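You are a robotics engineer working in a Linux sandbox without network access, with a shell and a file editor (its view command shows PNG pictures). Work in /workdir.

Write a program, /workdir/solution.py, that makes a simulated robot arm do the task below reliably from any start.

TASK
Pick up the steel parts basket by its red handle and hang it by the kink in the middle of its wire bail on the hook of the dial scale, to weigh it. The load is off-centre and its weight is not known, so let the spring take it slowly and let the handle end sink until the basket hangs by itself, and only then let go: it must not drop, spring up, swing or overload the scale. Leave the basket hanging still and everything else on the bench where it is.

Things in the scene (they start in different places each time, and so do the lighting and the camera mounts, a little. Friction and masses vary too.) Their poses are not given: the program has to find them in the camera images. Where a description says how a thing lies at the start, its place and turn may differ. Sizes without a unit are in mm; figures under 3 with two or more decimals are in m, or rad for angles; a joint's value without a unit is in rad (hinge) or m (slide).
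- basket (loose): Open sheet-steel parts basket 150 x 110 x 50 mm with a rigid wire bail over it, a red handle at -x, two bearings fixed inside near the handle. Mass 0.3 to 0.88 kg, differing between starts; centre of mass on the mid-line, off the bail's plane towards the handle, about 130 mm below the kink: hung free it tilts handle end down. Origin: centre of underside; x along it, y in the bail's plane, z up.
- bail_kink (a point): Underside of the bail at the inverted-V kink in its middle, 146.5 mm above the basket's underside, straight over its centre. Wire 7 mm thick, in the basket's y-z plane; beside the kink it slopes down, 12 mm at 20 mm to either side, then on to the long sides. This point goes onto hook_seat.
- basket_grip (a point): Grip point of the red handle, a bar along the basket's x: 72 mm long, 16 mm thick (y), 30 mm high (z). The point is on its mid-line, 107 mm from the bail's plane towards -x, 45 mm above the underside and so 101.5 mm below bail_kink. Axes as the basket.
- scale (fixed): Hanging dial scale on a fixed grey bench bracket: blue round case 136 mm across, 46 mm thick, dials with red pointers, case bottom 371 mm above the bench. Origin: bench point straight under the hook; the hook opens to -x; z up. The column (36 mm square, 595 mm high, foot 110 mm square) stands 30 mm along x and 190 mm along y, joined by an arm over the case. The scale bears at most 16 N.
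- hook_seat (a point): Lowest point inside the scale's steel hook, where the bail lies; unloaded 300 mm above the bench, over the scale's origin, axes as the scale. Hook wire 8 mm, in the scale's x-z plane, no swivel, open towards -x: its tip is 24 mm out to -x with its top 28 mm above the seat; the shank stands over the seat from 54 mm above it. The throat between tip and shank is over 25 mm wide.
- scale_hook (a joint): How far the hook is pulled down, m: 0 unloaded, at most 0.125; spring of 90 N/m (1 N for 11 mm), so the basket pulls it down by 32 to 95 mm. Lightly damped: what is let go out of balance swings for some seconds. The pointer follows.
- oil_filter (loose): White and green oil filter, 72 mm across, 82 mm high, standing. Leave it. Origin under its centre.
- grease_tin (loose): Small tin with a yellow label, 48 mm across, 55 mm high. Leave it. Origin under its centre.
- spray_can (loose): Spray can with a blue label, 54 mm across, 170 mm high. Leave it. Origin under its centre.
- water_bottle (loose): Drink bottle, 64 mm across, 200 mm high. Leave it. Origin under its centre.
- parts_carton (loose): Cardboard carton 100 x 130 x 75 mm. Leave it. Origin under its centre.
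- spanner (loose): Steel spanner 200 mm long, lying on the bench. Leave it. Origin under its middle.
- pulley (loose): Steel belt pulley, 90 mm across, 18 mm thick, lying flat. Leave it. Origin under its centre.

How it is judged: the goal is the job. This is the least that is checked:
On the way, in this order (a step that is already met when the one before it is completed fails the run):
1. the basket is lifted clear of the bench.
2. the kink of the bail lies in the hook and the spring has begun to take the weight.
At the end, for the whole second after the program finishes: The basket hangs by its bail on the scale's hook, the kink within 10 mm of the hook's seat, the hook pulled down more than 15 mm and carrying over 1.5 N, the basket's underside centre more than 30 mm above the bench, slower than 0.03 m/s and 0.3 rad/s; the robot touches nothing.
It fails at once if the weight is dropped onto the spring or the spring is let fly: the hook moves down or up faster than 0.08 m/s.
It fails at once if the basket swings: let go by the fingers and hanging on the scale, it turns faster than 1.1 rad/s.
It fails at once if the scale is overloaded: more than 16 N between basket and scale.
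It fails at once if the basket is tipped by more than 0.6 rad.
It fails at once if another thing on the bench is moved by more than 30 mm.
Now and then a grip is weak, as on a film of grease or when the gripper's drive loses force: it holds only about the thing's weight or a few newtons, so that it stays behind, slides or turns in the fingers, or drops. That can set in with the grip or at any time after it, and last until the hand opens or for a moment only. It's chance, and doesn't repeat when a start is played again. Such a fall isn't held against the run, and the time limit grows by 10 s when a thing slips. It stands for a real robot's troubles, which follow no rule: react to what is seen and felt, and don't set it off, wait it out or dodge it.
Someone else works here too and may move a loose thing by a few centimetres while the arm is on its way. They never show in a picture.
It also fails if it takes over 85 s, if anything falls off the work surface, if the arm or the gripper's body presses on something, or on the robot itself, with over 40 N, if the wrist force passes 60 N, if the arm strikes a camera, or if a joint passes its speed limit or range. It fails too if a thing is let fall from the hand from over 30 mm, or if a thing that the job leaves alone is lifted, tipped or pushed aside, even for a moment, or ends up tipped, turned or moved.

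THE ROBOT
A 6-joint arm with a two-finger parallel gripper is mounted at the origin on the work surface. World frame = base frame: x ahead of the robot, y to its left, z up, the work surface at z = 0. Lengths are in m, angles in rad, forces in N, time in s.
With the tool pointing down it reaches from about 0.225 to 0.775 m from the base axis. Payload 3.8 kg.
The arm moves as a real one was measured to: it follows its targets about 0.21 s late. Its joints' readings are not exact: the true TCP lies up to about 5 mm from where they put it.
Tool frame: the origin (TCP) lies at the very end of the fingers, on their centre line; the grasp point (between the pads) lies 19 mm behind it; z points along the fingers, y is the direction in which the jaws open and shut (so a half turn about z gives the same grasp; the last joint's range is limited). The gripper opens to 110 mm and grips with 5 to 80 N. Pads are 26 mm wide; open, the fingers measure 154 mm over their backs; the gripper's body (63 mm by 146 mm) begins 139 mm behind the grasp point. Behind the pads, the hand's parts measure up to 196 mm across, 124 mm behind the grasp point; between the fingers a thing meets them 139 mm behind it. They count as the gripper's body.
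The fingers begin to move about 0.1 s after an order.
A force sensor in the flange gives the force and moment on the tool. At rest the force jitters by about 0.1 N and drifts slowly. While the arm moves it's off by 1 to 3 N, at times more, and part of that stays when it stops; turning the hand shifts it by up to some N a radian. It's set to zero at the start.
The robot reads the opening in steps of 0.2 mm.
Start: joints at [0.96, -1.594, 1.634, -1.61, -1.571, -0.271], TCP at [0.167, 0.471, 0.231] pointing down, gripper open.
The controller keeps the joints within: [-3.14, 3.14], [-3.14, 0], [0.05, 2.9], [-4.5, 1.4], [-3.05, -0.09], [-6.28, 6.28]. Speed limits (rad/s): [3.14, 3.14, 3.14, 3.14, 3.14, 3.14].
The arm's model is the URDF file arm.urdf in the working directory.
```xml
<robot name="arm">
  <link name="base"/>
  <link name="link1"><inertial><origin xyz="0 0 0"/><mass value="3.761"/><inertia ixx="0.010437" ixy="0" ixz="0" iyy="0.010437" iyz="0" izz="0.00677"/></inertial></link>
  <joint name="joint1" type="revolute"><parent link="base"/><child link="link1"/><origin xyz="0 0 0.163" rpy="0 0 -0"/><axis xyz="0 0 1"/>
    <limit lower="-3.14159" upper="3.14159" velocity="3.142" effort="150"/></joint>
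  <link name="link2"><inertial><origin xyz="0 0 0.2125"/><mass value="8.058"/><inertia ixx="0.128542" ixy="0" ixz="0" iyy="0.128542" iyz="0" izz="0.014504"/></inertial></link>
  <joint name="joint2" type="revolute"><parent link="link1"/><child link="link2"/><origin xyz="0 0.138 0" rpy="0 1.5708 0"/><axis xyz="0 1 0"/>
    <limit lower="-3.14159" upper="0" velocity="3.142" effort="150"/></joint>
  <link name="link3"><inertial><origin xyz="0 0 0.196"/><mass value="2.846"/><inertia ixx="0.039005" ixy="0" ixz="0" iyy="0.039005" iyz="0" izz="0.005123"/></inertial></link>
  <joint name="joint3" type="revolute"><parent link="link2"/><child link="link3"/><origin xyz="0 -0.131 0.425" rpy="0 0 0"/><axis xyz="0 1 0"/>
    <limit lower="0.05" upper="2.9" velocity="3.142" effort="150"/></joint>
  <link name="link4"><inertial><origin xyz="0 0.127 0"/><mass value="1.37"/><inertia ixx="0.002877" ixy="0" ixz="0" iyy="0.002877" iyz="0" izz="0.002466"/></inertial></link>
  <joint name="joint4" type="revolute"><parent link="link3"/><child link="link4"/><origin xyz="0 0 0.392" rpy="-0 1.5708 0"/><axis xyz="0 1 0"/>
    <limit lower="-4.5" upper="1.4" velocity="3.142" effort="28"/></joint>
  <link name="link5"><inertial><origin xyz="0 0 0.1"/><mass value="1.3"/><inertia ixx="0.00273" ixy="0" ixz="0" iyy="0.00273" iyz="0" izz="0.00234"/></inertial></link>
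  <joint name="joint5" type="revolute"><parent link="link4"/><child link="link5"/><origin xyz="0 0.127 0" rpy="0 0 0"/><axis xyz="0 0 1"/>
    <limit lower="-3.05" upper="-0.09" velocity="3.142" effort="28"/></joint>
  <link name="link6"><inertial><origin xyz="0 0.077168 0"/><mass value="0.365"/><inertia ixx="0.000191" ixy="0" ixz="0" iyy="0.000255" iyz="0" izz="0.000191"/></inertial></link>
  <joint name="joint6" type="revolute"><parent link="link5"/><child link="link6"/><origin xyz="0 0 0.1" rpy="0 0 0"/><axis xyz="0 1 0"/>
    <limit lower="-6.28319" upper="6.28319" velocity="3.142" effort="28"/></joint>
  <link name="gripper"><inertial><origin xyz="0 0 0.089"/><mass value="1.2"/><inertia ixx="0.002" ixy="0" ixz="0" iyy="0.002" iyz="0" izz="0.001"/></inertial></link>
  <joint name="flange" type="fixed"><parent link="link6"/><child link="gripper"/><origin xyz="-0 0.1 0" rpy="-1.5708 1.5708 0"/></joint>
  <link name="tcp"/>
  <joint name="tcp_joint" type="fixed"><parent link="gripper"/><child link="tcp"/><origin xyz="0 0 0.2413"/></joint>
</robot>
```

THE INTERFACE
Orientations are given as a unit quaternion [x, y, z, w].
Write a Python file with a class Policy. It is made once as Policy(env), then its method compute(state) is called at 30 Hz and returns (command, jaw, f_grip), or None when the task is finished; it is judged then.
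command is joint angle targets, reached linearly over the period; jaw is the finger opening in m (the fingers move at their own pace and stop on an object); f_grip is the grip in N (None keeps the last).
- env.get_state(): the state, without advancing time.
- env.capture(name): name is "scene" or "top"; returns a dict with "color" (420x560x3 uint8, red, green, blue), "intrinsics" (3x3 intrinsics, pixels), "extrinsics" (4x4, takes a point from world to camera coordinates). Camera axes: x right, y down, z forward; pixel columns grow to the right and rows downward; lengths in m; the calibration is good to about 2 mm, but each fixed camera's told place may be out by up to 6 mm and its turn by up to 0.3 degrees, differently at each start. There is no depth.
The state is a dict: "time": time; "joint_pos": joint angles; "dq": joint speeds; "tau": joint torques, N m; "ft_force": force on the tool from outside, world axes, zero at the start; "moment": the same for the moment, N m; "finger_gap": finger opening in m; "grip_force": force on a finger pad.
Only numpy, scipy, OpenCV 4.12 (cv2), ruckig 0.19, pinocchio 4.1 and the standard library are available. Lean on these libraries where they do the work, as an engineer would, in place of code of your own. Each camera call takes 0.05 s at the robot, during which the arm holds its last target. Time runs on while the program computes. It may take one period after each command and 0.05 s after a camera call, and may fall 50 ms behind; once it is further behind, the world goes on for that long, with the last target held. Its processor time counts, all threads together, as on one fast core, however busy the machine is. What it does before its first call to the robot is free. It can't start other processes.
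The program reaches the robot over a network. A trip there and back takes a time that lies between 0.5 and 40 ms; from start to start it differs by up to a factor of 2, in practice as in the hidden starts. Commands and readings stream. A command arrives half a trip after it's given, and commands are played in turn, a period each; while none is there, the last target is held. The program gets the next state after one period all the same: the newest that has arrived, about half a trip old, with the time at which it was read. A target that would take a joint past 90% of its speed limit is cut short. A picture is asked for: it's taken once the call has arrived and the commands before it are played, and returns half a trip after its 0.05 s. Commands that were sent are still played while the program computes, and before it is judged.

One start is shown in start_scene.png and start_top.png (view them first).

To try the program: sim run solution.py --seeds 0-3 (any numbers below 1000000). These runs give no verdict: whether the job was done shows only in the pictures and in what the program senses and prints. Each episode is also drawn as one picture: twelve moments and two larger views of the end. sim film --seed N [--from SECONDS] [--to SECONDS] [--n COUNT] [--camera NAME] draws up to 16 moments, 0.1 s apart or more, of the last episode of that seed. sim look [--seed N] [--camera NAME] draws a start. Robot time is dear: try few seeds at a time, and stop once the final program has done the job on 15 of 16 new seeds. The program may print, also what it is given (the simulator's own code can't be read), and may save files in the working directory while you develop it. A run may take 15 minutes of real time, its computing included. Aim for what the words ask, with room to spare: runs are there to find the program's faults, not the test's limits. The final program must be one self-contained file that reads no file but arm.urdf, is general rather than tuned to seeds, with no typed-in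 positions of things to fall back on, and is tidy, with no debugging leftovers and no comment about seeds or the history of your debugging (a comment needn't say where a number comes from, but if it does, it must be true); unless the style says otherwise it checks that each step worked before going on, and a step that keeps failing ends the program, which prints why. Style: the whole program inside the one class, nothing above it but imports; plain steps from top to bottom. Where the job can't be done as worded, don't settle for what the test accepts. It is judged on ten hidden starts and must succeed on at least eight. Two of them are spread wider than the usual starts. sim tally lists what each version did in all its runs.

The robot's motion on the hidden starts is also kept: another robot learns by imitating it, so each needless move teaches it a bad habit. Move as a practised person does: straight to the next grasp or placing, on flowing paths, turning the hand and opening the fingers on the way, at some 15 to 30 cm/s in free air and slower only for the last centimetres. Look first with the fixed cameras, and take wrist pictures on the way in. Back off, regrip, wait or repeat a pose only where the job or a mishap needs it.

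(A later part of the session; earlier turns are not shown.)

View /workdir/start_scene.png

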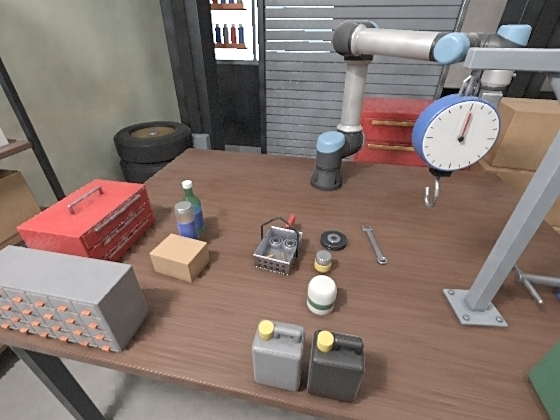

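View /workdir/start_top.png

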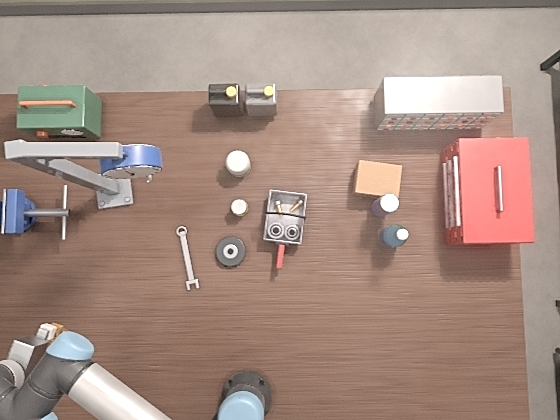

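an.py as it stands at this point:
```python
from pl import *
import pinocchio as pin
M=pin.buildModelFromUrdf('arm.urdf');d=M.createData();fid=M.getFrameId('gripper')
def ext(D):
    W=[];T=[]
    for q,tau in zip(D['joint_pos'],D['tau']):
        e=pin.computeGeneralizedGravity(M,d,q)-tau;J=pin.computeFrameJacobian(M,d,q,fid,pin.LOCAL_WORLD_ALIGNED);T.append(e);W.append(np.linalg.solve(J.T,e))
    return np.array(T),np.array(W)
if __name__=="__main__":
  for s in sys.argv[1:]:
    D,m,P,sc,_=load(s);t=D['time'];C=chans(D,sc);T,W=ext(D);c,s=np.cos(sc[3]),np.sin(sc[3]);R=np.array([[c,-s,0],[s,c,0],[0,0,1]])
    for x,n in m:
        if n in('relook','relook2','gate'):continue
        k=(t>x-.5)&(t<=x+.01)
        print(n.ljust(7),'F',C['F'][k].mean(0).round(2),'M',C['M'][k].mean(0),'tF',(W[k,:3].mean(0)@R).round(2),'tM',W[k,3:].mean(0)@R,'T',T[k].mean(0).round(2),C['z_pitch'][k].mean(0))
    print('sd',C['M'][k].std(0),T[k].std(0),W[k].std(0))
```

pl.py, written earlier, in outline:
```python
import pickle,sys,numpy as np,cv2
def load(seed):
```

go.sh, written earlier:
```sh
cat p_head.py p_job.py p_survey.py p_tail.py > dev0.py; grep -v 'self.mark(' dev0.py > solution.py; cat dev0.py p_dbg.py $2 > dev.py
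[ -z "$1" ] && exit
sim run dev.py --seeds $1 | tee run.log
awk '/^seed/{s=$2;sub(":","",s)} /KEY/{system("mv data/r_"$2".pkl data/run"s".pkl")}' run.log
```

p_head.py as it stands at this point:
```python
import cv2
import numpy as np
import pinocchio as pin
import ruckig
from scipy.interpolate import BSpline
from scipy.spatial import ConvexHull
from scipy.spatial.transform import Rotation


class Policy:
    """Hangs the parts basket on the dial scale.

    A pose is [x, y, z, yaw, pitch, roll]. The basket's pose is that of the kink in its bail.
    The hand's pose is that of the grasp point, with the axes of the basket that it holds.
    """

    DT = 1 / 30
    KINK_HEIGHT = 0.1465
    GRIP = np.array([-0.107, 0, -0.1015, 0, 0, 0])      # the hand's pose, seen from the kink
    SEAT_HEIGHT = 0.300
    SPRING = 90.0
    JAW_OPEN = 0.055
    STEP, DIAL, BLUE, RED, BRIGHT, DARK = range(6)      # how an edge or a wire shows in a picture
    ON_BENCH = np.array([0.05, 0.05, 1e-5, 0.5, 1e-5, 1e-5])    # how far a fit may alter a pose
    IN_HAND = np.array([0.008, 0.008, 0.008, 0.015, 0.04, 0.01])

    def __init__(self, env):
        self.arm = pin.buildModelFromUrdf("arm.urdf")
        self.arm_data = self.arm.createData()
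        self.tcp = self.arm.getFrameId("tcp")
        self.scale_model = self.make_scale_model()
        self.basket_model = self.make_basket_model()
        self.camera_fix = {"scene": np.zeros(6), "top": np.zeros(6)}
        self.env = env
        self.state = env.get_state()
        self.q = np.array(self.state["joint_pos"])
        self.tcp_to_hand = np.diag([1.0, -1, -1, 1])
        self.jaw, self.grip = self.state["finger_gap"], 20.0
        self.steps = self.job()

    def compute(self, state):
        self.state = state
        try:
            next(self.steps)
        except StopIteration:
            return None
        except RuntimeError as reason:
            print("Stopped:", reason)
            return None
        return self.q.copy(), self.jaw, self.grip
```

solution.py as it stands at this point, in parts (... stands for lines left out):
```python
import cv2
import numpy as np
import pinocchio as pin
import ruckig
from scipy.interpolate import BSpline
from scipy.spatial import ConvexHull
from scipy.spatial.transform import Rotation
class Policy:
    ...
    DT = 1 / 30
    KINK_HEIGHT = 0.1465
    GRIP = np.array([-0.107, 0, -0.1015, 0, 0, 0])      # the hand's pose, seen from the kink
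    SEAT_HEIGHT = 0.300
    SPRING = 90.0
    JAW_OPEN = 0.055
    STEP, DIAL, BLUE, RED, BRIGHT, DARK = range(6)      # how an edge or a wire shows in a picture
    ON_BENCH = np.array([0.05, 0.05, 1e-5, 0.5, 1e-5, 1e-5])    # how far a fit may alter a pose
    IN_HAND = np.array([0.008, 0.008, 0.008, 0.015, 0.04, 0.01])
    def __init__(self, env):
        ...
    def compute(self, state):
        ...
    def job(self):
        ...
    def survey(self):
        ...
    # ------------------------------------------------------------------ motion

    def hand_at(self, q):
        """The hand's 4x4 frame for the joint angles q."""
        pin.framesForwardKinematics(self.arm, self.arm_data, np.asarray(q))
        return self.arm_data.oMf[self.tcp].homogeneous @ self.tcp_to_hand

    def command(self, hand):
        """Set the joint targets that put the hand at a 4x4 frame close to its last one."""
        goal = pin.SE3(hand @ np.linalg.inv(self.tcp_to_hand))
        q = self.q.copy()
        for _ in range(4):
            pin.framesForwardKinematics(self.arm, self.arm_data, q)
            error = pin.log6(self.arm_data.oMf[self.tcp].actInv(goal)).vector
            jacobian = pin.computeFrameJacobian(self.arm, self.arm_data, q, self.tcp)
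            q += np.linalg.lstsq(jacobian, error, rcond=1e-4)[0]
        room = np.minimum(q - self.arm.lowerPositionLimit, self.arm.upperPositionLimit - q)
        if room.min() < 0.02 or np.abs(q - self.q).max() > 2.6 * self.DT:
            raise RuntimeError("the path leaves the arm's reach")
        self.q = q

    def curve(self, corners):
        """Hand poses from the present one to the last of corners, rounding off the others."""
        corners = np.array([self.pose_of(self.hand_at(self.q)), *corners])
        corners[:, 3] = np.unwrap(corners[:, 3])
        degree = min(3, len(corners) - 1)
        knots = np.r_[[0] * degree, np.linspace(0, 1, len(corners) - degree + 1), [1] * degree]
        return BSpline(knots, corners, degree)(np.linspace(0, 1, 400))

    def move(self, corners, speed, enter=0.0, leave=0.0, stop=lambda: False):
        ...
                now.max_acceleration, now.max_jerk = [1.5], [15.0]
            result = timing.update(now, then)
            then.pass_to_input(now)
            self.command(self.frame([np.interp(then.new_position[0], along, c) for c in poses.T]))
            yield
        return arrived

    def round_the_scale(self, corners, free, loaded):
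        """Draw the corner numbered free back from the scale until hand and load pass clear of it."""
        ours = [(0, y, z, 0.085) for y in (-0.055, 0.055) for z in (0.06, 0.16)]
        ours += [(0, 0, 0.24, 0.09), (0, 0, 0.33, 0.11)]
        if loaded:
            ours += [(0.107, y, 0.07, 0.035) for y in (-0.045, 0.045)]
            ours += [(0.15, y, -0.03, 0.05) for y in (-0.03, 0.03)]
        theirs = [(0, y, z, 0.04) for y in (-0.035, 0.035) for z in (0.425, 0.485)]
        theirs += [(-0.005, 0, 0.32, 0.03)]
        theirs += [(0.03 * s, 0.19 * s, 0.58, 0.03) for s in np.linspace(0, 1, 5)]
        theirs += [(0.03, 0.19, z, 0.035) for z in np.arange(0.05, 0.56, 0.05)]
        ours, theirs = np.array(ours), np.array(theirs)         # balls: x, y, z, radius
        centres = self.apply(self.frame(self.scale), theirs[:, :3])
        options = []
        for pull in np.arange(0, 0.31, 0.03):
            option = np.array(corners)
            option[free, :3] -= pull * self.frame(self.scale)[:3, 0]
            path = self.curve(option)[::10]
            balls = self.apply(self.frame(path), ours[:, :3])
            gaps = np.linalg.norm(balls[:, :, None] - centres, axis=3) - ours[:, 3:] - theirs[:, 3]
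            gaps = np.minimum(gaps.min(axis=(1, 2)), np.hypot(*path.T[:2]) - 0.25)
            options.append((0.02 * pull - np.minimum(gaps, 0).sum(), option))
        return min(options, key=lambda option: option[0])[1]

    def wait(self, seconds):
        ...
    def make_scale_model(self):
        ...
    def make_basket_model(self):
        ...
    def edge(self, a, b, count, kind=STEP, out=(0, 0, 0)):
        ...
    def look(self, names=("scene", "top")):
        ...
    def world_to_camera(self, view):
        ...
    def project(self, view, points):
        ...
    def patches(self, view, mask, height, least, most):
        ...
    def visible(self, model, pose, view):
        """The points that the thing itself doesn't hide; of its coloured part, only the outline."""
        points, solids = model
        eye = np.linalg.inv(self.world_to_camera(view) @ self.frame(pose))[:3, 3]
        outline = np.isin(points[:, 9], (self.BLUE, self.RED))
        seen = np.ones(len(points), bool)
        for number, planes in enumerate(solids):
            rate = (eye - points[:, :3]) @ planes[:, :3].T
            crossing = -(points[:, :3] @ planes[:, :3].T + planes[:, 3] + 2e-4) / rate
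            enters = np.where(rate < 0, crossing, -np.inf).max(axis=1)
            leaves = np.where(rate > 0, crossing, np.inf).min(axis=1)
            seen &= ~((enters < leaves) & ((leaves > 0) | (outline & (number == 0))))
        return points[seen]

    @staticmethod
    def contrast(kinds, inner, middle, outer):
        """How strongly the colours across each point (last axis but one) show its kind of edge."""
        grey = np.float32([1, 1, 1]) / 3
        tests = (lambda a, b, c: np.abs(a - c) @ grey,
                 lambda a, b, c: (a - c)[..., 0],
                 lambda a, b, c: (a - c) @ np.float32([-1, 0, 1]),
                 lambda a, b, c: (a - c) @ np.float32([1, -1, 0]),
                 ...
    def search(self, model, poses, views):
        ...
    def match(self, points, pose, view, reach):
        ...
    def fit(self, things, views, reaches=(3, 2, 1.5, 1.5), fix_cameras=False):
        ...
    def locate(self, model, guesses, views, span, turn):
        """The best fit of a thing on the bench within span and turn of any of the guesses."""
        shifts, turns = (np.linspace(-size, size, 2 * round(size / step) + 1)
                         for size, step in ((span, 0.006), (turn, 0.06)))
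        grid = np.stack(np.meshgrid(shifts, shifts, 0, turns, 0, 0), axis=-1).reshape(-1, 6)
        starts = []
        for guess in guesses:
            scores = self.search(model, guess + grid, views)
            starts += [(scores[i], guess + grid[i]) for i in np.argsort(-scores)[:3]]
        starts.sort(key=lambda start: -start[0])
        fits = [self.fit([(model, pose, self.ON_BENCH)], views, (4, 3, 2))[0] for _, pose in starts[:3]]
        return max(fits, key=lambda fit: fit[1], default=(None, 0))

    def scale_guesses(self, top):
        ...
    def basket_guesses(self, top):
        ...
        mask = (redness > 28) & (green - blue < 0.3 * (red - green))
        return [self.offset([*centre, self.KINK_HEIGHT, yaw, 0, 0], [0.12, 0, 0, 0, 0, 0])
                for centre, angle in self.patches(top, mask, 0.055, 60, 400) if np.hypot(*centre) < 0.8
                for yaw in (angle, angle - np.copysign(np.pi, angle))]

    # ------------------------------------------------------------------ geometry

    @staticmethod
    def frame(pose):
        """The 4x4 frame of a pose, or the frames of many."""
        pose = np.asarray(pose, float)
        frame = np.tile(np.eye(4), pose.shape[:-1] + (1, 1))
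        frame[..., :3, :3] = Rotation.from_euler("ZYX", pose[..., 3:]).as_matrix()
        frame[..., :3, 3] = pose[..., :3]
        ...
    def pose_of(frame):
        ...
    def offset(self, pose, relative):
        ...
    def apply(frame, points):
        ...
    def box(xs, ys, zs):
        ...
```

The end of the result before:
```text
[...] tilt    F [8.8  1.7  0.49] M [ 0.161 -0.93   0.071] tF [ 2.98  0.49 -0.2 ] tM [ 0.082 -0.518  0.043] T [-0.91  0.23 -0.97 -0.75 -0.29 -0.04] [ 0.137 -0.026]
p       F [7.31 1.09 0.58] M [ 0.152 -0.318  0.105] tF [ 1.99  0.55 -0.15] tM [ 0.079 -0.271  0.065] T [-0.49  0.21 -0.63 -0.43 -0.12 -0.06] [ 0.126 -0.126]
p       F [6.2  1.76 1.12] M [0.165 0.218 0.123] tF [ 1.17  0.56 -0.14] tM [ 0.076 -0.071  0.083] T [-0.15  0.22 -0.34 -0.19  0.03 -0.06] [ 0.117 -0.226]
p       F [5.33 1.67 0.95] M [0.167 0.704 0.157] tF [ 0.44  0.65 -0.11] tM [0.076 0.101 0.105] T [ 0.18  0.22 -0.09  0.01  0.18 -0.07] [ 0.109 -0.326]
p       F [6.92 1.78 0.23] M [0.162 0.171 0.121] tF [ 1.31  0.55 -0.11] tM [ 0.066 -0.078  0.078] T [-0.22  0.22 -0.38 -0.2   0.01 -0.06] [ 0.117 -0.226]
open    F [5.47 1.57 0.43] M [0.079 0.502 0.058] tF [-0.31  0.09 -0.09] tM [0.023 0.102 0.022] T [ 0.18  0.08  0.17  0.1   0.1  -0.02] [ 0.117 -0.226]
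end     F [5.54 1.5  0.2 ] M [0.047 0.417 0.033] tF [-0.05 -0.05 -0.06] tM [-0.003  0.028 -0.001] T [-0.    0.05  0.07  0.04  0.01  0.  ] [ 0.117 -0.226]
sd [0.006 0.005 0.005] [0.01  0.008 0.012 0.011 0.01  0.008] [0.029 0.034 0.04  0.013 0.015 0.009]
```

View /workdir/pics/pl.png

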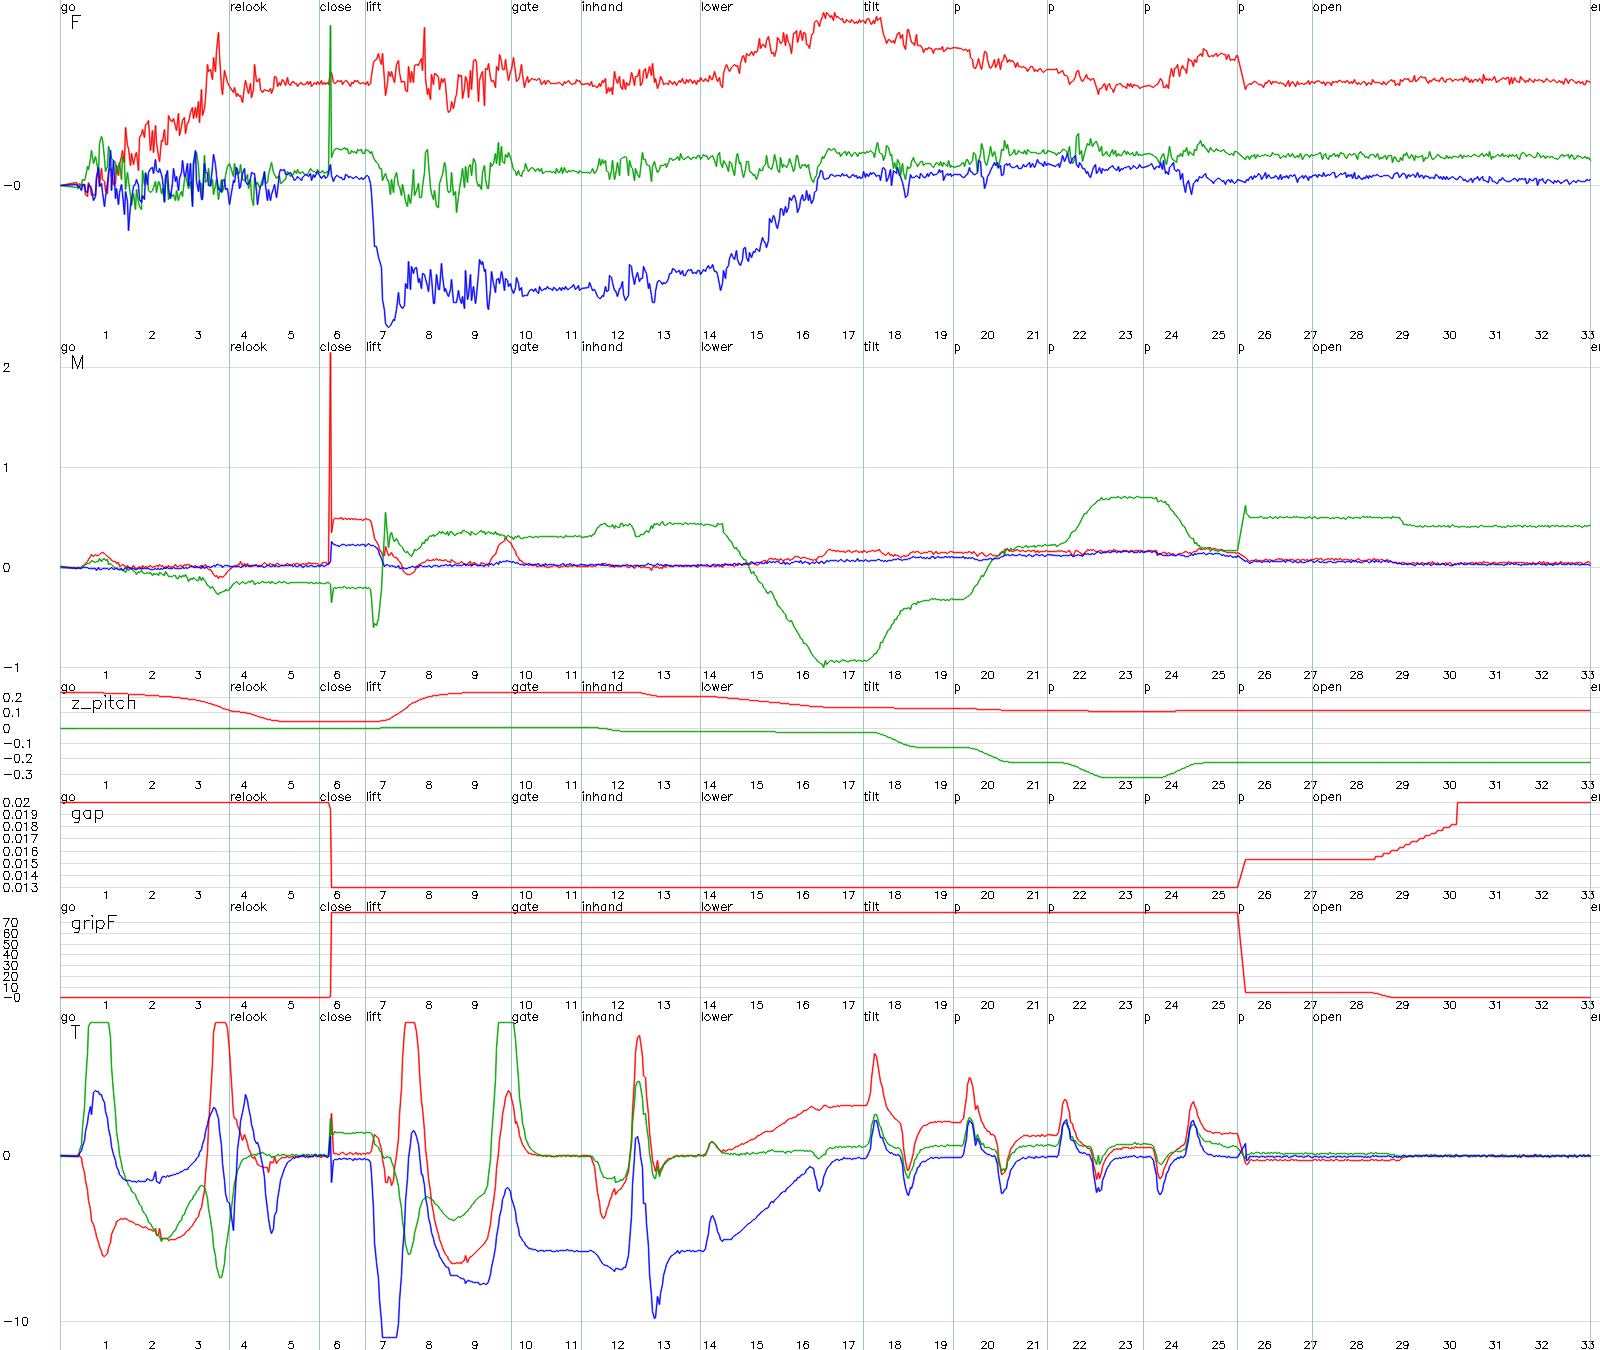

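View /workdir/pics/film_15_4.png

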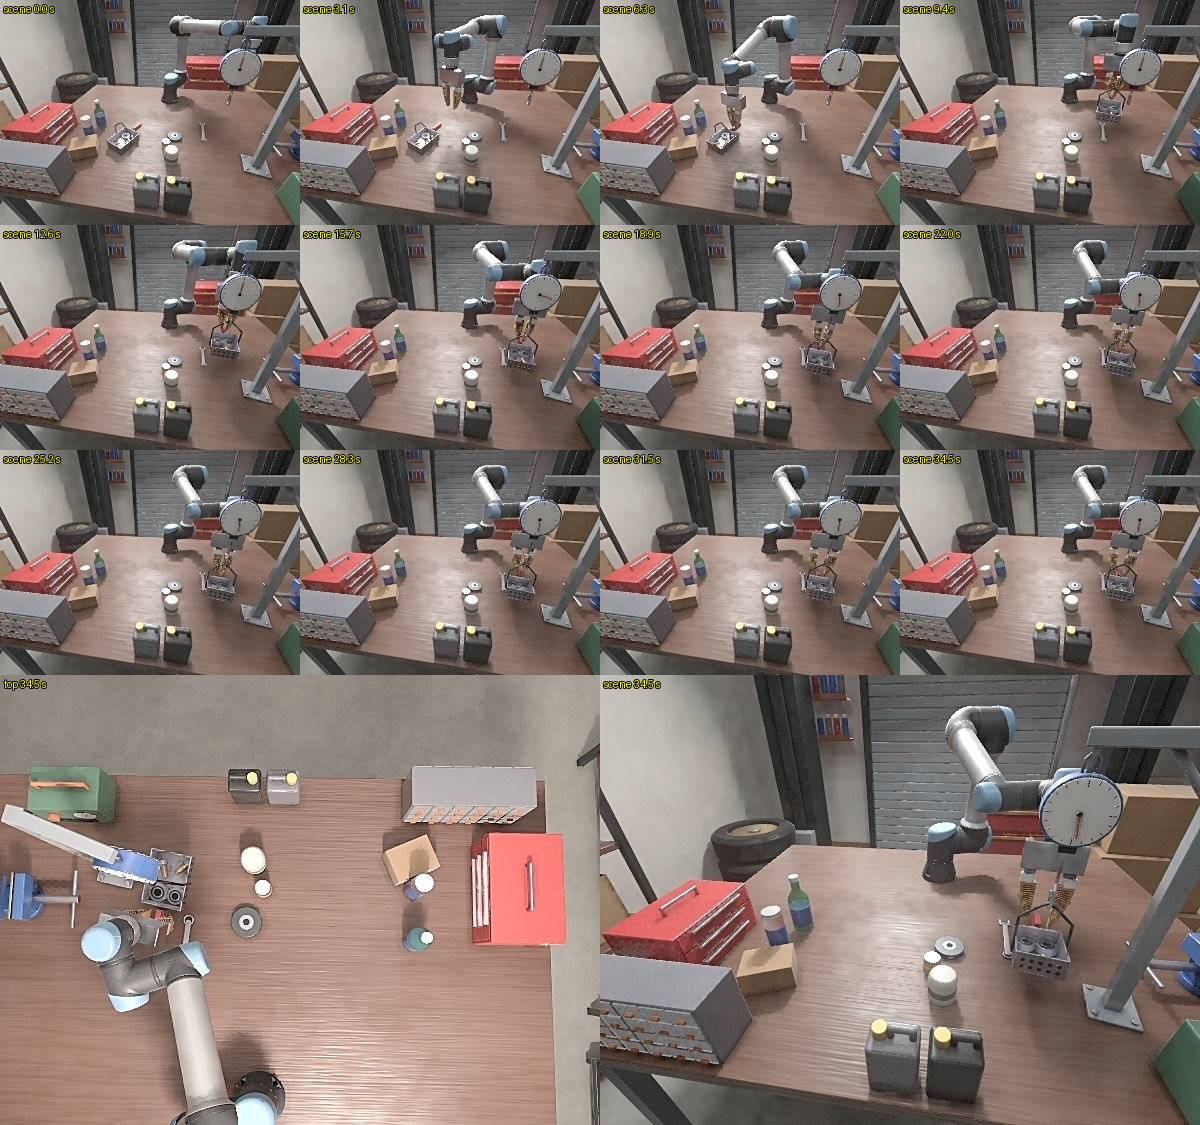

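```bash
cd /workdir; cat > idn.py <<'E'
from an import *
for s in sys.argv[1:]:
    D,m,P,sc,_=load(s);t=D['time'];print(np.unique(np.diff(t).round(3),return_counts=True))
    q,v,tau=D['joint_pos'],D['dq'],D['tau'];a=(v[2:]-v[:-2])/(t[2:]-t[:-2])[:,None];tm=(tau[2:]+2*tau[1:-1]+tau[:-2])/4;q,v,t=q[1:-1],v[1:-1],t[1:-1]
    e=np.array([tt-pin.rnea(M,d,*x) for tt,*x in zip(tm,q,v,a)]);k=(t>.6)&(t<dict((n,x) for x,n in m)['close'])
    C=[]
    for j in range(6):
        A=np.c_[a[k,j],v[k,j],np.tanh(v[k,j]/.01),np.ones(k.sum())];c=np.linalg.lstsq(A,e[k,j],rcond=None)[0];C.append(c);print(j,c,(e[k,j]-A@c).std().round(3),a[k,j].std().round(2))
    C=np.array(C);C[4]=C[5];C[3]=C[5];r=-(e-a*C[:,0]-v*C[:,1])
    W=np.array([np.linalg.solve(pin.computeFrameJacobian(M,d,qq,M.getFrameId('tcp')).T,rr) for qq,rr in zip(q,r)])
print(np.c_[t,W][(t<15)][::5].round(2))
E
python3 idn.py 3 4
```

```text
(array([0.033, 0.15 , 0.258, 0.325]), array([921,   5,   1,   1]))
0 [ 1.959  0.271 -0.019  0.008] 0.056 0.48
1 [ 1.951  0.323  0.002 -0.002] 0.092 0.47
2 [ 1.93   0.128  0.012 -0.045] 0.081 0.38
3 [ 0.214  0.03   0.001 -0.02 ] 0.009 0.31
4 [ -0.068 -12.673   0.139  -0.002] 0.006 0.02
5 [ 0.216  0.023 -0.001  0.002] 0.009 0.88
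(array([0.033, 0.092, 0.15 , 0.158, 0.358]), array([957,   1,   3,   2,   1]))
0 [ 1.955  0.25  -0.011  0.002] 0.043 0.46
1 [ 1.958  0.416 -0.027 -0.004] 0.065 0.46
2 [ 1.936  0.217 -0.007 -0.048] 0.056 0.37
3 [ 0.216 -0.002  0.004 -0.021] 0.007 0.27
4 [ -0.077 456.834  -4.58   -0.001] 0.006 0.02
5 [ 0.215  0.018 -0.001 -0.003] 0.006 0.83
[[ 0.36  0.08  0.01  0.06 -0.   -0.01  0.  ]
 [ 0.52 -0.03 -0.06  0.16 -0.01 -0.   -0.  ]
 [ 0.69  0.38 -0.01 -0.1  -0.02 -0.1  -0.  ]
 [ 0.86  0.02  0.11  0.19  0.03 -0.02  0.01]
 [ 1.02  0.28 -0.14  0.05 -0.06 -0.08  0.  ]
 [ 1.19  0.29  0.11  0.09  0.04 -0.09  0.01]
 [ 1.36  0.18  0.18  0.13  0.05 -0.07  0.  ]
 [ 1.52  0.35  0.08 -0.09 -0.01 -0.12  0.01]
 [ 1.69  0.1   0.14  0.01  0.03 -0.04 -0.  ]
 [ 1.86  0.11  0.34  0.14  0.12 -0.03  0.  ]
 [ 2.02  0.12  0.1  -0.08  0.   -0.04 -0.  ]
 [ 2.19  0.04  0.04  0.06 -0.   -0.02 -0.01]
 [ 2.36 -0.17  0.33  0.01  0.09  0.04  0.  ]
 [ 2.52 -0.05  0.03 -0.04 -0.02  0.01  0.  ]
 [ 2.69 -0.01  0.2   0.04  0.05 -0.01 -0.  ]
 [ 2.86 -0.04  0.02 -0.   -0.01 -0.02  0.02]
 [ 3.02  0.05 -0.12  0.04 -0.04 -0.03  0.01]
 [ 3.19  0.18 -0.03 -0.07 -0.01 -0.09  0.  ]
 [ 3.36  0.21 -0.24  0.2  -0.08 -0.07 -0.  ]
 [ 3.52  0.2   0.07 -0.1   0.01 -0.1  -0.01]
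 [ 3.75 -0.57 -0.15 -0.08 -0.05  0.14  0.02]
 [ 3.92 -0.11  0.05  0.22  0.01  0.04 -0.  ]
 [ 4.08 -0.11 -0.02  0.12 -0.01  0.02 -0.01]
 [ 4.25 -0.09  0.06 -0.12  0.03  0.   -0.  ]
 [ 4.42 -0.21 -0.13  0.05 -0.03  0.06 -0.  ]
 [ 4.58 -0.22  0.06  0.07  0.02  0.06  0.01]
 [ 4.75 -0.28 -0.    0.21 -0.    0.09  0.  ]
 [ 4.92  0.13 -0.15 -0.11 -0.03 -0.07  0.  ]
 [ 5.08 -0.05 -0.02  0.11  0.01  0.   -0.  ]
 [ 5.25  0.12 -0.04  0.21 -0.02 -0.06  0.  ]
 [ 5.42 -0.24  0.07  0.12  0.02  0.07 -0.  ]
 [ 5.58  0.14  0.07  0.19  0.01 -0.06  0.  ]
 [ 5.75 -0.19 -0.1  -0.07 -0.02  0.04  0.  ]
 [ 5.92  0.87 -1.18  0.75  0.03 -0.27 -0.23]
 [ 6.08 -0.22 -1.27  0.14  0.02 -0.01 -0.19]
 [ 6.25 -0.47 -1.41  0.37 -0.02  0.09 -0.21]
 [ 6.42 -0.28 -1.37  0.36 -0.01  0.02 -0.2 ]
 [ 6.58 -0.17 -1.17  0.23  0.06 -0.02 -0.21]
 [ 6.75  0.22 -1.26  1.31  0.02  0.02 -0.21]
 [ 6.92  0.85 -0.64  4.19 -0.01 -0.13 -0.12]
 [ 7.08  0.17  0.17  6.17  0.04 -0.58  0.  ]
 [ 7.25 -0.01  0.05  5.84 -0.02 -0.5  -0.  ]
 [ 7.42 -0.18  0.23  5.7   0.02 -0.37  0.02]
 [ 7.58  0.16  0.15  5.37 -0.03 -0.45  0.01]
 [ 7.75  0.09  0.22  5.34  0.02 -0.47  0.  ]
 [ 7.92 -0.11  0.15  5.62  0.02 -0.41  0.  ]
 [ 8.08  0.08  0.17  5.58  0.02 -0.53  0.01]
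 [ 8.25 -0.18  0.03  5.69 -0.01 -0.44  0.01]
 [ 8.42 -0.32  0.36  5.89  0.1  -0.36 -0.01]
 [ 8.58  0.05  0.01  5.61 -0.02 -0.54  0.01]
 [ 8.75 -0.17  0.06  5.47 -0.01 -0.49 -0.01]
 [ 8.92 -0.3   0.15  6.    0.04 -0.39  0.01]
 [ 9.08  0.02  0.13  5.71  0.02 -0.52  0.  ]
 [ 9.25 -0.08 -0.04  5.98 -0.03 -0.46  0.  ]
 [ 9.42  0.2  -0.31  5.54 -0.09 -0.6  -0.01]
 [ 9.58 -0.17 -0.33  5.64 -0.03 -0.46 -0.03]
 [ 9.75 -0.03 -0.26  5.52 -0.02 -0.51 -0.02]
 [ 9.92 -0.18 -0.06  5.94  0.01 -0.42 -0.01]
 [10.08 -0.08  0.13  5.87  0.02 -0.47 -0.  ]
 [10.25  0.15  0.04  5.75 -0.01 -0.54  0.  ]
 [10.42  0.06 -0.22  5.61 -0.1  -0.52  0.01]
 [10.58  0.09 -0.04  5.47 -0.05 -0.55  0.01]
 [10.75 -0.02  0.02  5.72 -0.02 -0.48 -0.01]
 [10.92  0.01  0.    5.55 -0.03 -0.51 -0.  ]
 [11.08 -0.01 -0.03  5.67 -0.04 -0.49  0.01]
 [11.25 -0.06 -0.05  5.68 -0.04 -0.47  0.01]
 [11.53 -0.19  0.31  5.91  0.08 -0.41  0.02]
 [11.7   0.1  -0.1   5.75 -0.06 -0.57 -0.  ]
 [11.87 -0.15 -0.07  5.46 -0.08 -0.52  0.  ]
 [12.03 -0.17  0.09  5.73  0.01 -0.48  0.01]
 [12.2  -0.16 -0.07  5.47 -0.06 -0.51  0.  ]
 [12.37 -0.09  0.2   5.86  0.04 -0.49 -0.  ]
 [12.53 -0.03 -0.02  5.5  -0.05 -0.46 -0.  ]
 [12.7  -0.18  0.25  5.82  0.05 -0.45  0.01]
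 [12.87  0.3  -0.29  5.91 -0.13 -0.65 -0.  ]
 [13.03 -0.38  0.36  5.93  0.09 -0.42  0.  ]
 [13.2  -0.35  0.25  5.64  0.04 -0.44 -0.  ]
 [13.37 -0.07 -0.15  5.57 -0.1  -0.54  0.  ]
 [13.53 -0.05 -0.02  5.75 -0.04 -0.53 -0.  ]
 [13.7  -0.17 -0.07  5.57 -0.05 -0.5   0.  ]
 [13.87 -0.22  0.12  5.61 -0.   -0.49  0.01]
 [14.03 -0.23  0.15  5.74  0.03 -0.46  0.  ]
 [14.2  -0.25 -0.06  5.7  -0.04 -0.46  0.02]
 [14.37 -0.05  0.07  5.27 -0.01 -0.48 -0.01]
 [14.53  0.16 -0.13  5.21 -0.04 -0.43  0.01]
 [14.7   0.5   0.03  4.45  0.   -0.46 -0.  ]
 [14.87  0.61 -0.09  4.03 -0.04 -0.39 -0.01]]
```

```bash
cd /workdir; cat > p_job.py <<'E'
    # ------------------------------------------------------------------ the job

    def job(self):
        """The steps from top to bottom; each yield gives one command to the robot."""
        self.scale, basket = self.survey()
        if self.hand_at(self.q)[:3, 0] @ self.frame(basket)[:3, 0] < 0:
            self.tcp_to_hand = np.diag([-1.0, 1, -1, 1])
        for _ in range(4):
            basket = yield from self.reach(basket)
            if (yield from self.close()) and (yield from self.carry()) and (yield from self.hook_on()):
                break
            print("The grip didn't hold: setting the basket down to take it again.")
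            yield from self.set_down(basket)
            basket = self.find_basket(basket)
        else:
            raise RuntimeError("the grip keeps failing")
        yield from self.balance()
        yield from self.let_go()
        yield from self.check_hanging()

E
cat > p_steps.py <<'E'
    def reach(self, basket):
        """Bring the open fingers round the handle. Returns where the basket then stands."""
        self.jaw = self.JAW_OPEN
        for _ in range(3):
            start, grasp = self.hand_target(), self.offset(basket, self.GRIP)
            away, corners, pace = self.relative(grasp, start), [], 0.0
            if (np.abs(away[:4]) > [0.05, 0.01, 0.05, 0.2]).any():
                above = grasp + 0.15 * self.UP
                corners = [start + 0.15 * self.UP] if start[2] < 0.15 else []
                corners += [self.halfway([start, *corners][-1], above), above, grasp + 0.065 * self.UP]
                yield from self.move(self.round_the_scale(corners, -3), 0.3, leave=0.05)
                # Someone may have moved the basket meanwhile.
                seen, share = self.fit([(self.basket_model, basket, self.ON_BENCH)], self.look(["scene"]))[0]
                self.mark("relook", (seen - basket)[[0, 1, 3]], round(share, 2))
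                basket, pace = (seen, 0.05) if share > 0.62 else (self.find_basket(basket), 0.0)
                grasp = self.offset(basket, self.GRIP)
                corners = [grasp + 0.058 * self.UP, grasp + 0.045 * self.UP]
            if (yield from self.move(corners + [grasp], 0.1, enter=pace, stop=lambda: self.feel()[2] > 5)):
                return basket
            print("The fingers met something on the way down: looking again.")
            yield from self.move([self.hand_target() + 0.08 * self.UP], 0.15)
            basket = self.find_basket(basket)
        raise RuntimeError("the fingers can't get round the handle")

    def close(self):
        """Close gently, then grip hard: the load tries to turn the handle between the pads."""
        self.mark("close")
        self.grip, self.held = self.FIRM, self.GRIP
        for self.jaw in np.linspace(self.JAW_OPEN, 0, 17):
            yield
        for _ in range(12):
            if self.gripping():
                return True
            yield
        return False

    def carry(self):
        """Lift the basket and bring its bail in front of the hook. False if the grip gives way."""
        self.mark("lift")
        clear = self.hand()[2] + 0.02

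        def slipping():
            load = self.feel(samples=7)
            hangs_slack = load[4] < 0.035 * max(-load[2], 3.0)
            return not self.gripping() or (self.hand()[2] > clear and hangs_slack)

        lifted = yield from self.move([self.hand_target() + 0.04 * self.UP], 0.09, leave=0.09, stop=slipping)
        if not lifted:
            return False
        gate = self.hand_for(self.GATE)
        for pace in (0.09, 0.0, 0.0):
            start = self.hand_target()
            rise = (gate[2] - start[2]) * self.UP
            corners = [start + 0.45 * rise, start + 0.9 * rise, self.halfway(start + rise, gate), gate]
            if (yield from self.move(self.round_the_scale(corners, 2, loaded=True), 0.25, pace, stop=slipping)):
                return True
            self.mark("slip?", self.feel(), self.state["grip_force"])
            yield from self.wait(0.4)
            if slipping() or not self.see_in_hand() or abs(self.held[4]) > self.MOST_TURN:
                return False
        return False

    def hook_on(self):
        """Weigh the basket, pass its bail through the throat and lower it onto the spring."""
        for _ in range(3):
            self.mark("gate")
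            yield from self.wait(0.5)
            load = self.feel(samples=8)
            self.weight = -load[2]
            if not (self.gripping() and self.see_in_hand()) or abs(self.held[4]) > self.MOST_TURN or self.weight < 2:
                return False
            kink, hand = self.relative(self.scale, self.kink()), self.relative(self.scale, self.hand())
            off_centre = hand[0] + load[4] / self.weight - kink[0]
            tilt = np.clip(kink[4] + np.arctan(off_centre / self.PENDULUM), -0.4, 0)
            depth = self.weight / self.SPRING
            self.mark("weighed", round(self.weight, 2), round(tilt, 3))

            def surprised():
                stretch = max(self.SEAT_HEIGHT - self.kink()[2], 0)
                load = self.feel()
                return (abs(load[2] + self.weight - self.SPRING * stretch) > 1.3 or not self.gripping()
                        or np.hypot(*load[:2]) > 2.5 + 0.5 * self.SPRING * stretch)

            through = [self.hand_for([x, 0, z, 0, 0, 0]) for x, z in (
                (-0.055, self.GATE[2]), (-0.02, self.GATE[2]), (0, self.GATE[2]), (0, self.SEAT_HEIGHT + 0.006))]
            down = [self.hand_for([0, 0, self.SEAT_HEIGHT - sunk * depth, 0, turned * tilt, 0])
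                    for sunk, turned in ((0.3, 0), (0.7, 0.5), (1, 1))]
            if ((yield from self.move(through, 0.08, leave=self.GENTLY, stop=surprised))
                    and (yield from self.move(down, self.GENTLY, self.GENTLY, stop=surprised))):
                return True

            print("The load isn't what the spring should give: looking at the bail.")
            self.mark("surprise", self.feel(), self.relative(self.scale, self.kink()))
            yield from self.wait(0.7)
            if not self.holding():
                return self.see_hanging() is not None
            if not self.see_in_hand():
                raise RuntimeError("the basket has shifted at the hook and can't be made out")
            kink = self.relative(self.scale, self.kink())
            if np.hypot(*kink[:2]) < 0.016 and kink[2] < self.SEAT_HEIGHT + 0.015:
                return True
            if np.hypot(*kink[:2]) < 0.028:
                kink[2] = self.GATE[2]
                yield from self.move([self.hand_for(kink)], self.GENTLY)
            back = self.relative(self.scale, self.hand_target())
            back[0] = self.GATE[0] + self.GRIP[0] - 0.01
            yield from self.move([self.offset(self.scale, back)], 0.08)
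        raise RuntimeError("the bail doesn't go into the hook")

    def balance(self):
        """Give way to the load on the hand until the basket hangs by itself."""
        for _ in range(10):
            yield from self.wait(0.65)
            if not self.holding():
                return
            load = self.feel(self.kink(), samples=10)
            rise, turn = load[2] / self.SPRING, load[4] / (self.weight * self.PENDULUM)
            self.mark("bal", load, round(rise, 4), round(turn, 3), self.relative(self.scale, self.kink()))
            if abs(rise) < 0.002 and abs(turn) < 0.03 and np.hypot(*load[:2]) < 0.2 * self.weight:
                return
            aside = np.clip(0.005 * load[:2] / self.weight, -0.003, 0.003)
            kink = self.relative(self.scale, self.kink()) + [*aside, rise, 0, np.clip(0.9 * turn, -0.3, 0.3), 0]
            if kink[2] < self.SEAT_HEIGHT - 0.12 or abs(kink[4]) > 0.5:
                raise RuntimeError("the scale doesn't take the basket's weight")
            limit = np.linalg.norm(load[:3]) + 3
            yield from self.move([self.hand_for(kink)], self.GENTLY,
                                 stop=lambda: np.linalg.norm(self.feel()[:3]) > limit)
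            if abs(rise) > 0.01 or abs(turn) > 0.15:    # so far out, the handle may be turning in the fingers
                yield from self.wait(0.35)
                self.see_in_hand()
        raise RuntimeError("the basket doesn't come into balance")

    def let_go(self):
        """Let the pads' pressure fade, so that they brake any last settling, then withdraw."""
        self.mark("release")
        if self.holding():
            for self.grip in np.geomspace(self.FIRM, 5, 18):
                yield
            yield from self.wait(0.15)
            self.jaw = self.state["finger_gap"] - 0.0002
            while self.state["grip_force"] > 0.1 and self.jaw < 0.0175:
                self.jaw += 0.0008 * self.DT
                yield
        for self.jaw in np.geomspace(max(self.jaw, 0.016), self.JAW_OPEN, 9):
            yield
        self.mark("away")
        yield from self.move([self.offset(self.hand_target(), [-0.05, 0, 0.06, 0, 0, 0])], 0.15)

    def check_hanging(self):
        """Watch until the basket is seen to hang still on the hook."""
        handles = []
        for _ in range(40):
            yield from self.wait(0.1)
            basket = self.see_hanging()
            self.mark("hang", None if basket is None else self.relative(self.scale, basket))
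            if basket is not None:
                handles.append(self.offset(basket, self.GRIP)[:3])
                if len(handles) >= 3 and np.ptp(handles[-3:], axis=0).max() < 0.0025:
                    print(f"The basket hangs on the scale; it weighs {self.weight / 9.81:.2f} kg.")
                    return
        raise RuntimeError("the basket isn't seen to hang still on the hook")

    def set_down(self, home):
        """After a slip: stand the basket on its far edge, let the handle end down and open the hand."""
        self.mark("set_down", self.feel(), self.state["grip_force"], self.state["finger_gap"])
        yield from self.wait(0.3)
        if self.holding() and self.hand()[2] > self.KINK_HEIGHT + self.GRIP[2] + 0.003:
            for _ in range(5):
                if self.see_in_hand() or not self.holding():
                    break
                yield from self.wait(0.4)
            else:
                raise RuntimeError("the basket has shifted in the hand and can't be made out")
        if self.holding() and self.hand()[2] > self.KINK_HEIGHT + self.GRIP[2] + 0.003:
            far_edge = [0.075, 0, -self.KINK_HEIGHT, 0, 0, 0]
            edge = self.offset(self.kink(), far_edge)
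            from_edge = self.relative(edge, self.hand())
            x, y, _, yaw, _, _ = edge if edge[2] < 0.03 else self.offset(home, far_edge)
            arc = [self.offset([x, y, 0, yaw, pitch, 0], from_edge) for pitch in np.linspace(edge[4], 0, 8)]
            arc = [np.r_[pose[:3], arc[0][3:]] for pose in arc]
            if edge[2] >= 0.03:
                start = self.hand_target() + max(0.16 - edge[2], 0.01) * self.UP
                above = arc[0] + 0.16 * self.UP
                corners = [start, start, self.halfway(start, above), above, above, arc[0] + 0.03 * self.UP]
                yield from self.move(self.round_the_scale(corners, 2, loaded=True), 0.2,
                                     stop=lambda: not self.holding())
            if self.holding():
                if edge[2] > 0.006:
                    free = self.feel()[2]
                    yield from self.move([arc[0] - 0.004 * self.UP], 0.03, stop=lambda: self.feel()[2] > free + 2)
                self.grip = 10.0
                yield from self.move(arc[1:], 0.08, stop=lambda: self.feel()[2] > 20)
                yield from self.wait(0.25)
        self.jaw = self.JAW_OPEN
        yield from self.wait(0.6)

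    # ------------------------------------------------------------------ where the basket is

    def find_basket(self, last):
        """The basket standing on the bench: near where it last stood, or else anywhere."""
        views = self.look()
        pose, share = self.locate(self.basket_model, [last], views, 0.054, 0.3)
        if share < self.SURE:
            guesses = self.basket_guesses(views[0]) + self.basket_guesses(views[1])
            pose, share = self.locate(self.basket_model, guesses, views, 0.042, 0.3)
        if share < self.SURE:
            raise RuntimeError("the basket isn't seen standing upright on the bench")
        self.mark("found", (pose - last)[[0, 1, 3]], round(share, 2))
        return self.fit([(self.basket_model, pose, self.ON_BENCH)], views)[0][0]

    def see_in_hand(self):
        """Measure how the basket sits in the hand; search widely if it has slipped. False if unseen."""
        views, hand, kink = self.look(), self.hand(), self.kink()
        near = np.linspace(-0.012, 0.012, 7)
        pose, share = self.best_fit(kink + self.grid(near, near, near, 0, 0, 0), views)
        if share < self.SURE + 0.1:
            slides = np.linspace(-0.024, 0.024, 9)
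            slips = self.grid(slides + 0.012, 0, slides, 0, np.arange(-0.3, 1.5, 0.04), 0)
            frames = self.frame(hand) @ self.frame(slips) @ self.frame(-self.GRIP)
            wide = self.best_fit(np.array([self.pose_of(frame) for frame in frames]), views)
            pose, share = max((pose, share), wide, key=lambda fit: fit[1])
        self.mark("inhand", self.relative(pose, hand) - self.GRIP, round(share, 2))
        if share >= self.SURE:
            self.held = self.relative(pose, hand)
        return share >= self.SURE

    def see_hanging(self):
        """The basket's pose if it is seen hanging by its kink in the hook, else None."""
        heights = self.SEAT_HEIGHT - self.weight / self.SPRING + np.linspace(-0.02, 0.02, 11)
        poses = self.scale + self.grid(0, 0, heights, [-0.06, 0, 0.06], np.arange(-0.4, 0, 0.025), 0)
        pose, share = self.best_fit(poses, self.look())
        self.mark("share", round(share, 2))
        return pose if share >= self.SURE and np.hypot(*(pose - self.scale)[:2]) < 0.012 else None

    def best_fit(self, poses, views):
        start = poses[self.search(self.basket_model, poses, views).argmax()]
        return self.fit([(self.basket_model, start, self.IN_AIR)], views, (4, 3, 2, 1.5, 1.5))[0]

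    def kink(self):
        """The pose of the held basket, going by the joints' readings."""
        return self.pose_of(self.frame(self.hand()) @ np.linalg.inv(self.frame(self.held)))

    def hand_for(self, kink):
        """The hand's pose that gives the held basket a pose in the scale's frame."""
        return self.offset(self.offset(self.scale, kink), self.held)

    # ------------------------------------------------------------------ touch

    def holding(self):
        return 0.008 < self.state["finger_gap"] < 0.02

    def gripping(self):
        return self.holding() and self.state["grip_force"] > 0.7 * self.FIRM

    def feel(self, about=None, samples=5):
        """Force and moment on the hand about a pose (the hand's own), in level axes along its yaw.

        Taken from the joints' torques: the flange sensor's error is too large to balance the spring by.
        """
        time, q, dq, tau = (np.array([state[key] for state in self.recent[-samples:]])
                            for key in ("time", "joint_pos", "dq", "tau"))
        ddq = (dq[-1] - dq[0]) / max(time[-1] - time[0], self.DT)
        spans = np.r_[np.diff(time), 0] + np.r_[0, np.diff(time)] + 1e-9
        q, dq, tau = (np.average(values, axis=0, weights=spans) for values in (q, dq, tau))
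        torque = pin.rnea(self.arm, self.arm_data, q, dq, ddq) + self.ROTORS * ddq + self.DRAG * dq - tau
        jacobian = pin.computeFrameJacobian(self.arm, self.arm_data, q, self.tcp, pin.WORLD)
        force, moment = np.linalg.solve(jacobian.T, torque).reshape(2, 3)
        about = self.pose_of(self.hand_at(q)) if about is None else about
        axes = pin.rpy.rpyToMatrix(0.0, 0.0, about[3])
        return np.r_[force @ axes, (moment - np.cross(about[:3], force)) @ axes]

E
python3 - <<'E'
s=open('p_head.py').read()
a=s.index("    SEAT_HEIGHT");b=s.index("    def __init__")
s=s[:a]+'''    PENDULUM = 0.13                                     # from the kink down to the centre of mass
    SEAT_HEIGHT = 0.300
    SPRING = 90.0
    GATE = np.array([-0.07, 0, 0.338, 0, 0, 0])         # the kink before the throat, seen from the scale
    UP = np.array([0, 0, 1.0, 0, 0, 0])
    GENTLY = 0.03                                       # speed while the bail bears on the hook
    JAW_OPEN = 0.05
    FIRM = 80.0
    MOST_TURN = 0.3                                     # turn in the fingers that the wrist makes up for
    ROTORS = np.repeat([1.95, 0.215], 3)                # the drives' inertia and viscous drag
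    DRAG = np.repeat([0.27, 0.02], 3)
    STEP, DIAL, BLUE, RED, BRIGHT, DARK = range(6)      # how an edge or a wire shows in a picture
    SURE = 0.42                                         # share of matching points that confirms a fit
    ON_BENCH = np.array([0.05, 0.05, 1e-5, 0.5, 1e-5, 1e-5])    # how far a fit may alter a pose
    IN_AIR = np.array([0.008, 0.008, 0.008, 0.02, 0.04, 0.01])

'''+s[b:]
s=s.replace('''        self.env = env
''','''        self.scale = None       # the scale's pose
        self.held = self.GRIP   # the hand's pose seen from the kink, as last measured
        self.weight = None
        self.recent = []        # the latest states
        self.env = env
''').replace('''        self.state = state
''','''        self.state = state
        self.recent = self.recent[-15:] + [state]
''').replace("np.diag([1.0, -1, -1, 1])","self.frame([0, 0, -0.019, 0, 0, np.pi])")
open('p_head.py','w').write(s)
s=open('p_job.py').read()
s=s.replace('''        if self.hand_at(self.q)[:3, 0] @ self.frame(basket)[:3, 0] < 0:
            self.tcp_to_hand = np.diag([-1.0, 1, -1, 1])
''','''        if np.cos(self.hand()[3] - basket[3]) < 0:      # a half turn gives the same grasp: take the nearer
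            self.tcp_to_hand = self.tcp_to_hand @ self.frame([0, 0, 0, np.pi, 0, 0])
''')
open('p_job.py','w').write(s)
s=open('p_tail.py').read()
s=s.replace('''    def command(self''','''    def hand(self):
        return self.pose_of(self.hand_at(self.state["joint_pos"]))

    def hand_target(self):
        return self.pose_of(self.hand_at(self.q))

    def command(self''').replace("[self.pose_of(self.hand_at(self.q)), *corners]","[self.hand_target(), *corners]").replace("free, loaded):","free, loaded=False):")
s=s.replace("np.stack(np.meshgrid(shifts, shifts, 0, turns, 0, 0), axis=-1).reshape(-1, 6)","self.grid(shifts, shifts, 0, turns, 0, 0)")
s=s[:s.index("    def box(")]+'''    def grid(*axes):
        return np.stack(np.meshgrid(*axes), axis=-1).reshape(-1, len(axes))
'''
s=s.replace("self.box(","self.grid(")
s=s.replace('''    @staticmethod
    def apply(''','''    def relative(self, base, pose):
        return self.pose_of(np.linalg.inv(self.frame(base)) @ self.frame(pose))

    @staticmethod
    def halfway(a, b):
        return np.unwrap([a, b], axis=0).mean(axis=0)

    @staticmethod
    def apply(''')
s=s.replace('''        """The points that the thing itself doesn't hide; of its coloured part, only the outline."""
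        points, solids = model
''','''        """The points hidden neither by the thing nor by the scale; of its coloured part, the outline."""
        points, solids = model
        if model is self.basket_model and self.scale is not None:
            to_scale = self.frame(self.relative(self.scale, pose))
            solids = solids + [planes @ to_scale for planes in self.scale_model[1]]
''')
open('p_tail.py','w').write(s)
E
sed -i 's/p_survey.py p_tail/p_survey.py p_steps.py p_tail/' go.sh; grep -n "0.019" p_*.py; python3 - <<'E'
from pl import *
D,m,P,sc,_=load(4);print(D['hand'][0])
E
```

```text
p_head.py:50:        self.tcp_to_hand = self.frame([0, 0, -0.019, 0, 0, np.pi])
[[-0.333  0.943  0.     0.167]
 [-0.943 -0.333  0.     0.471]
 [ 0.    -0.     1.     0.231]
 [ 0.     0.     0.     1.   ]]
```

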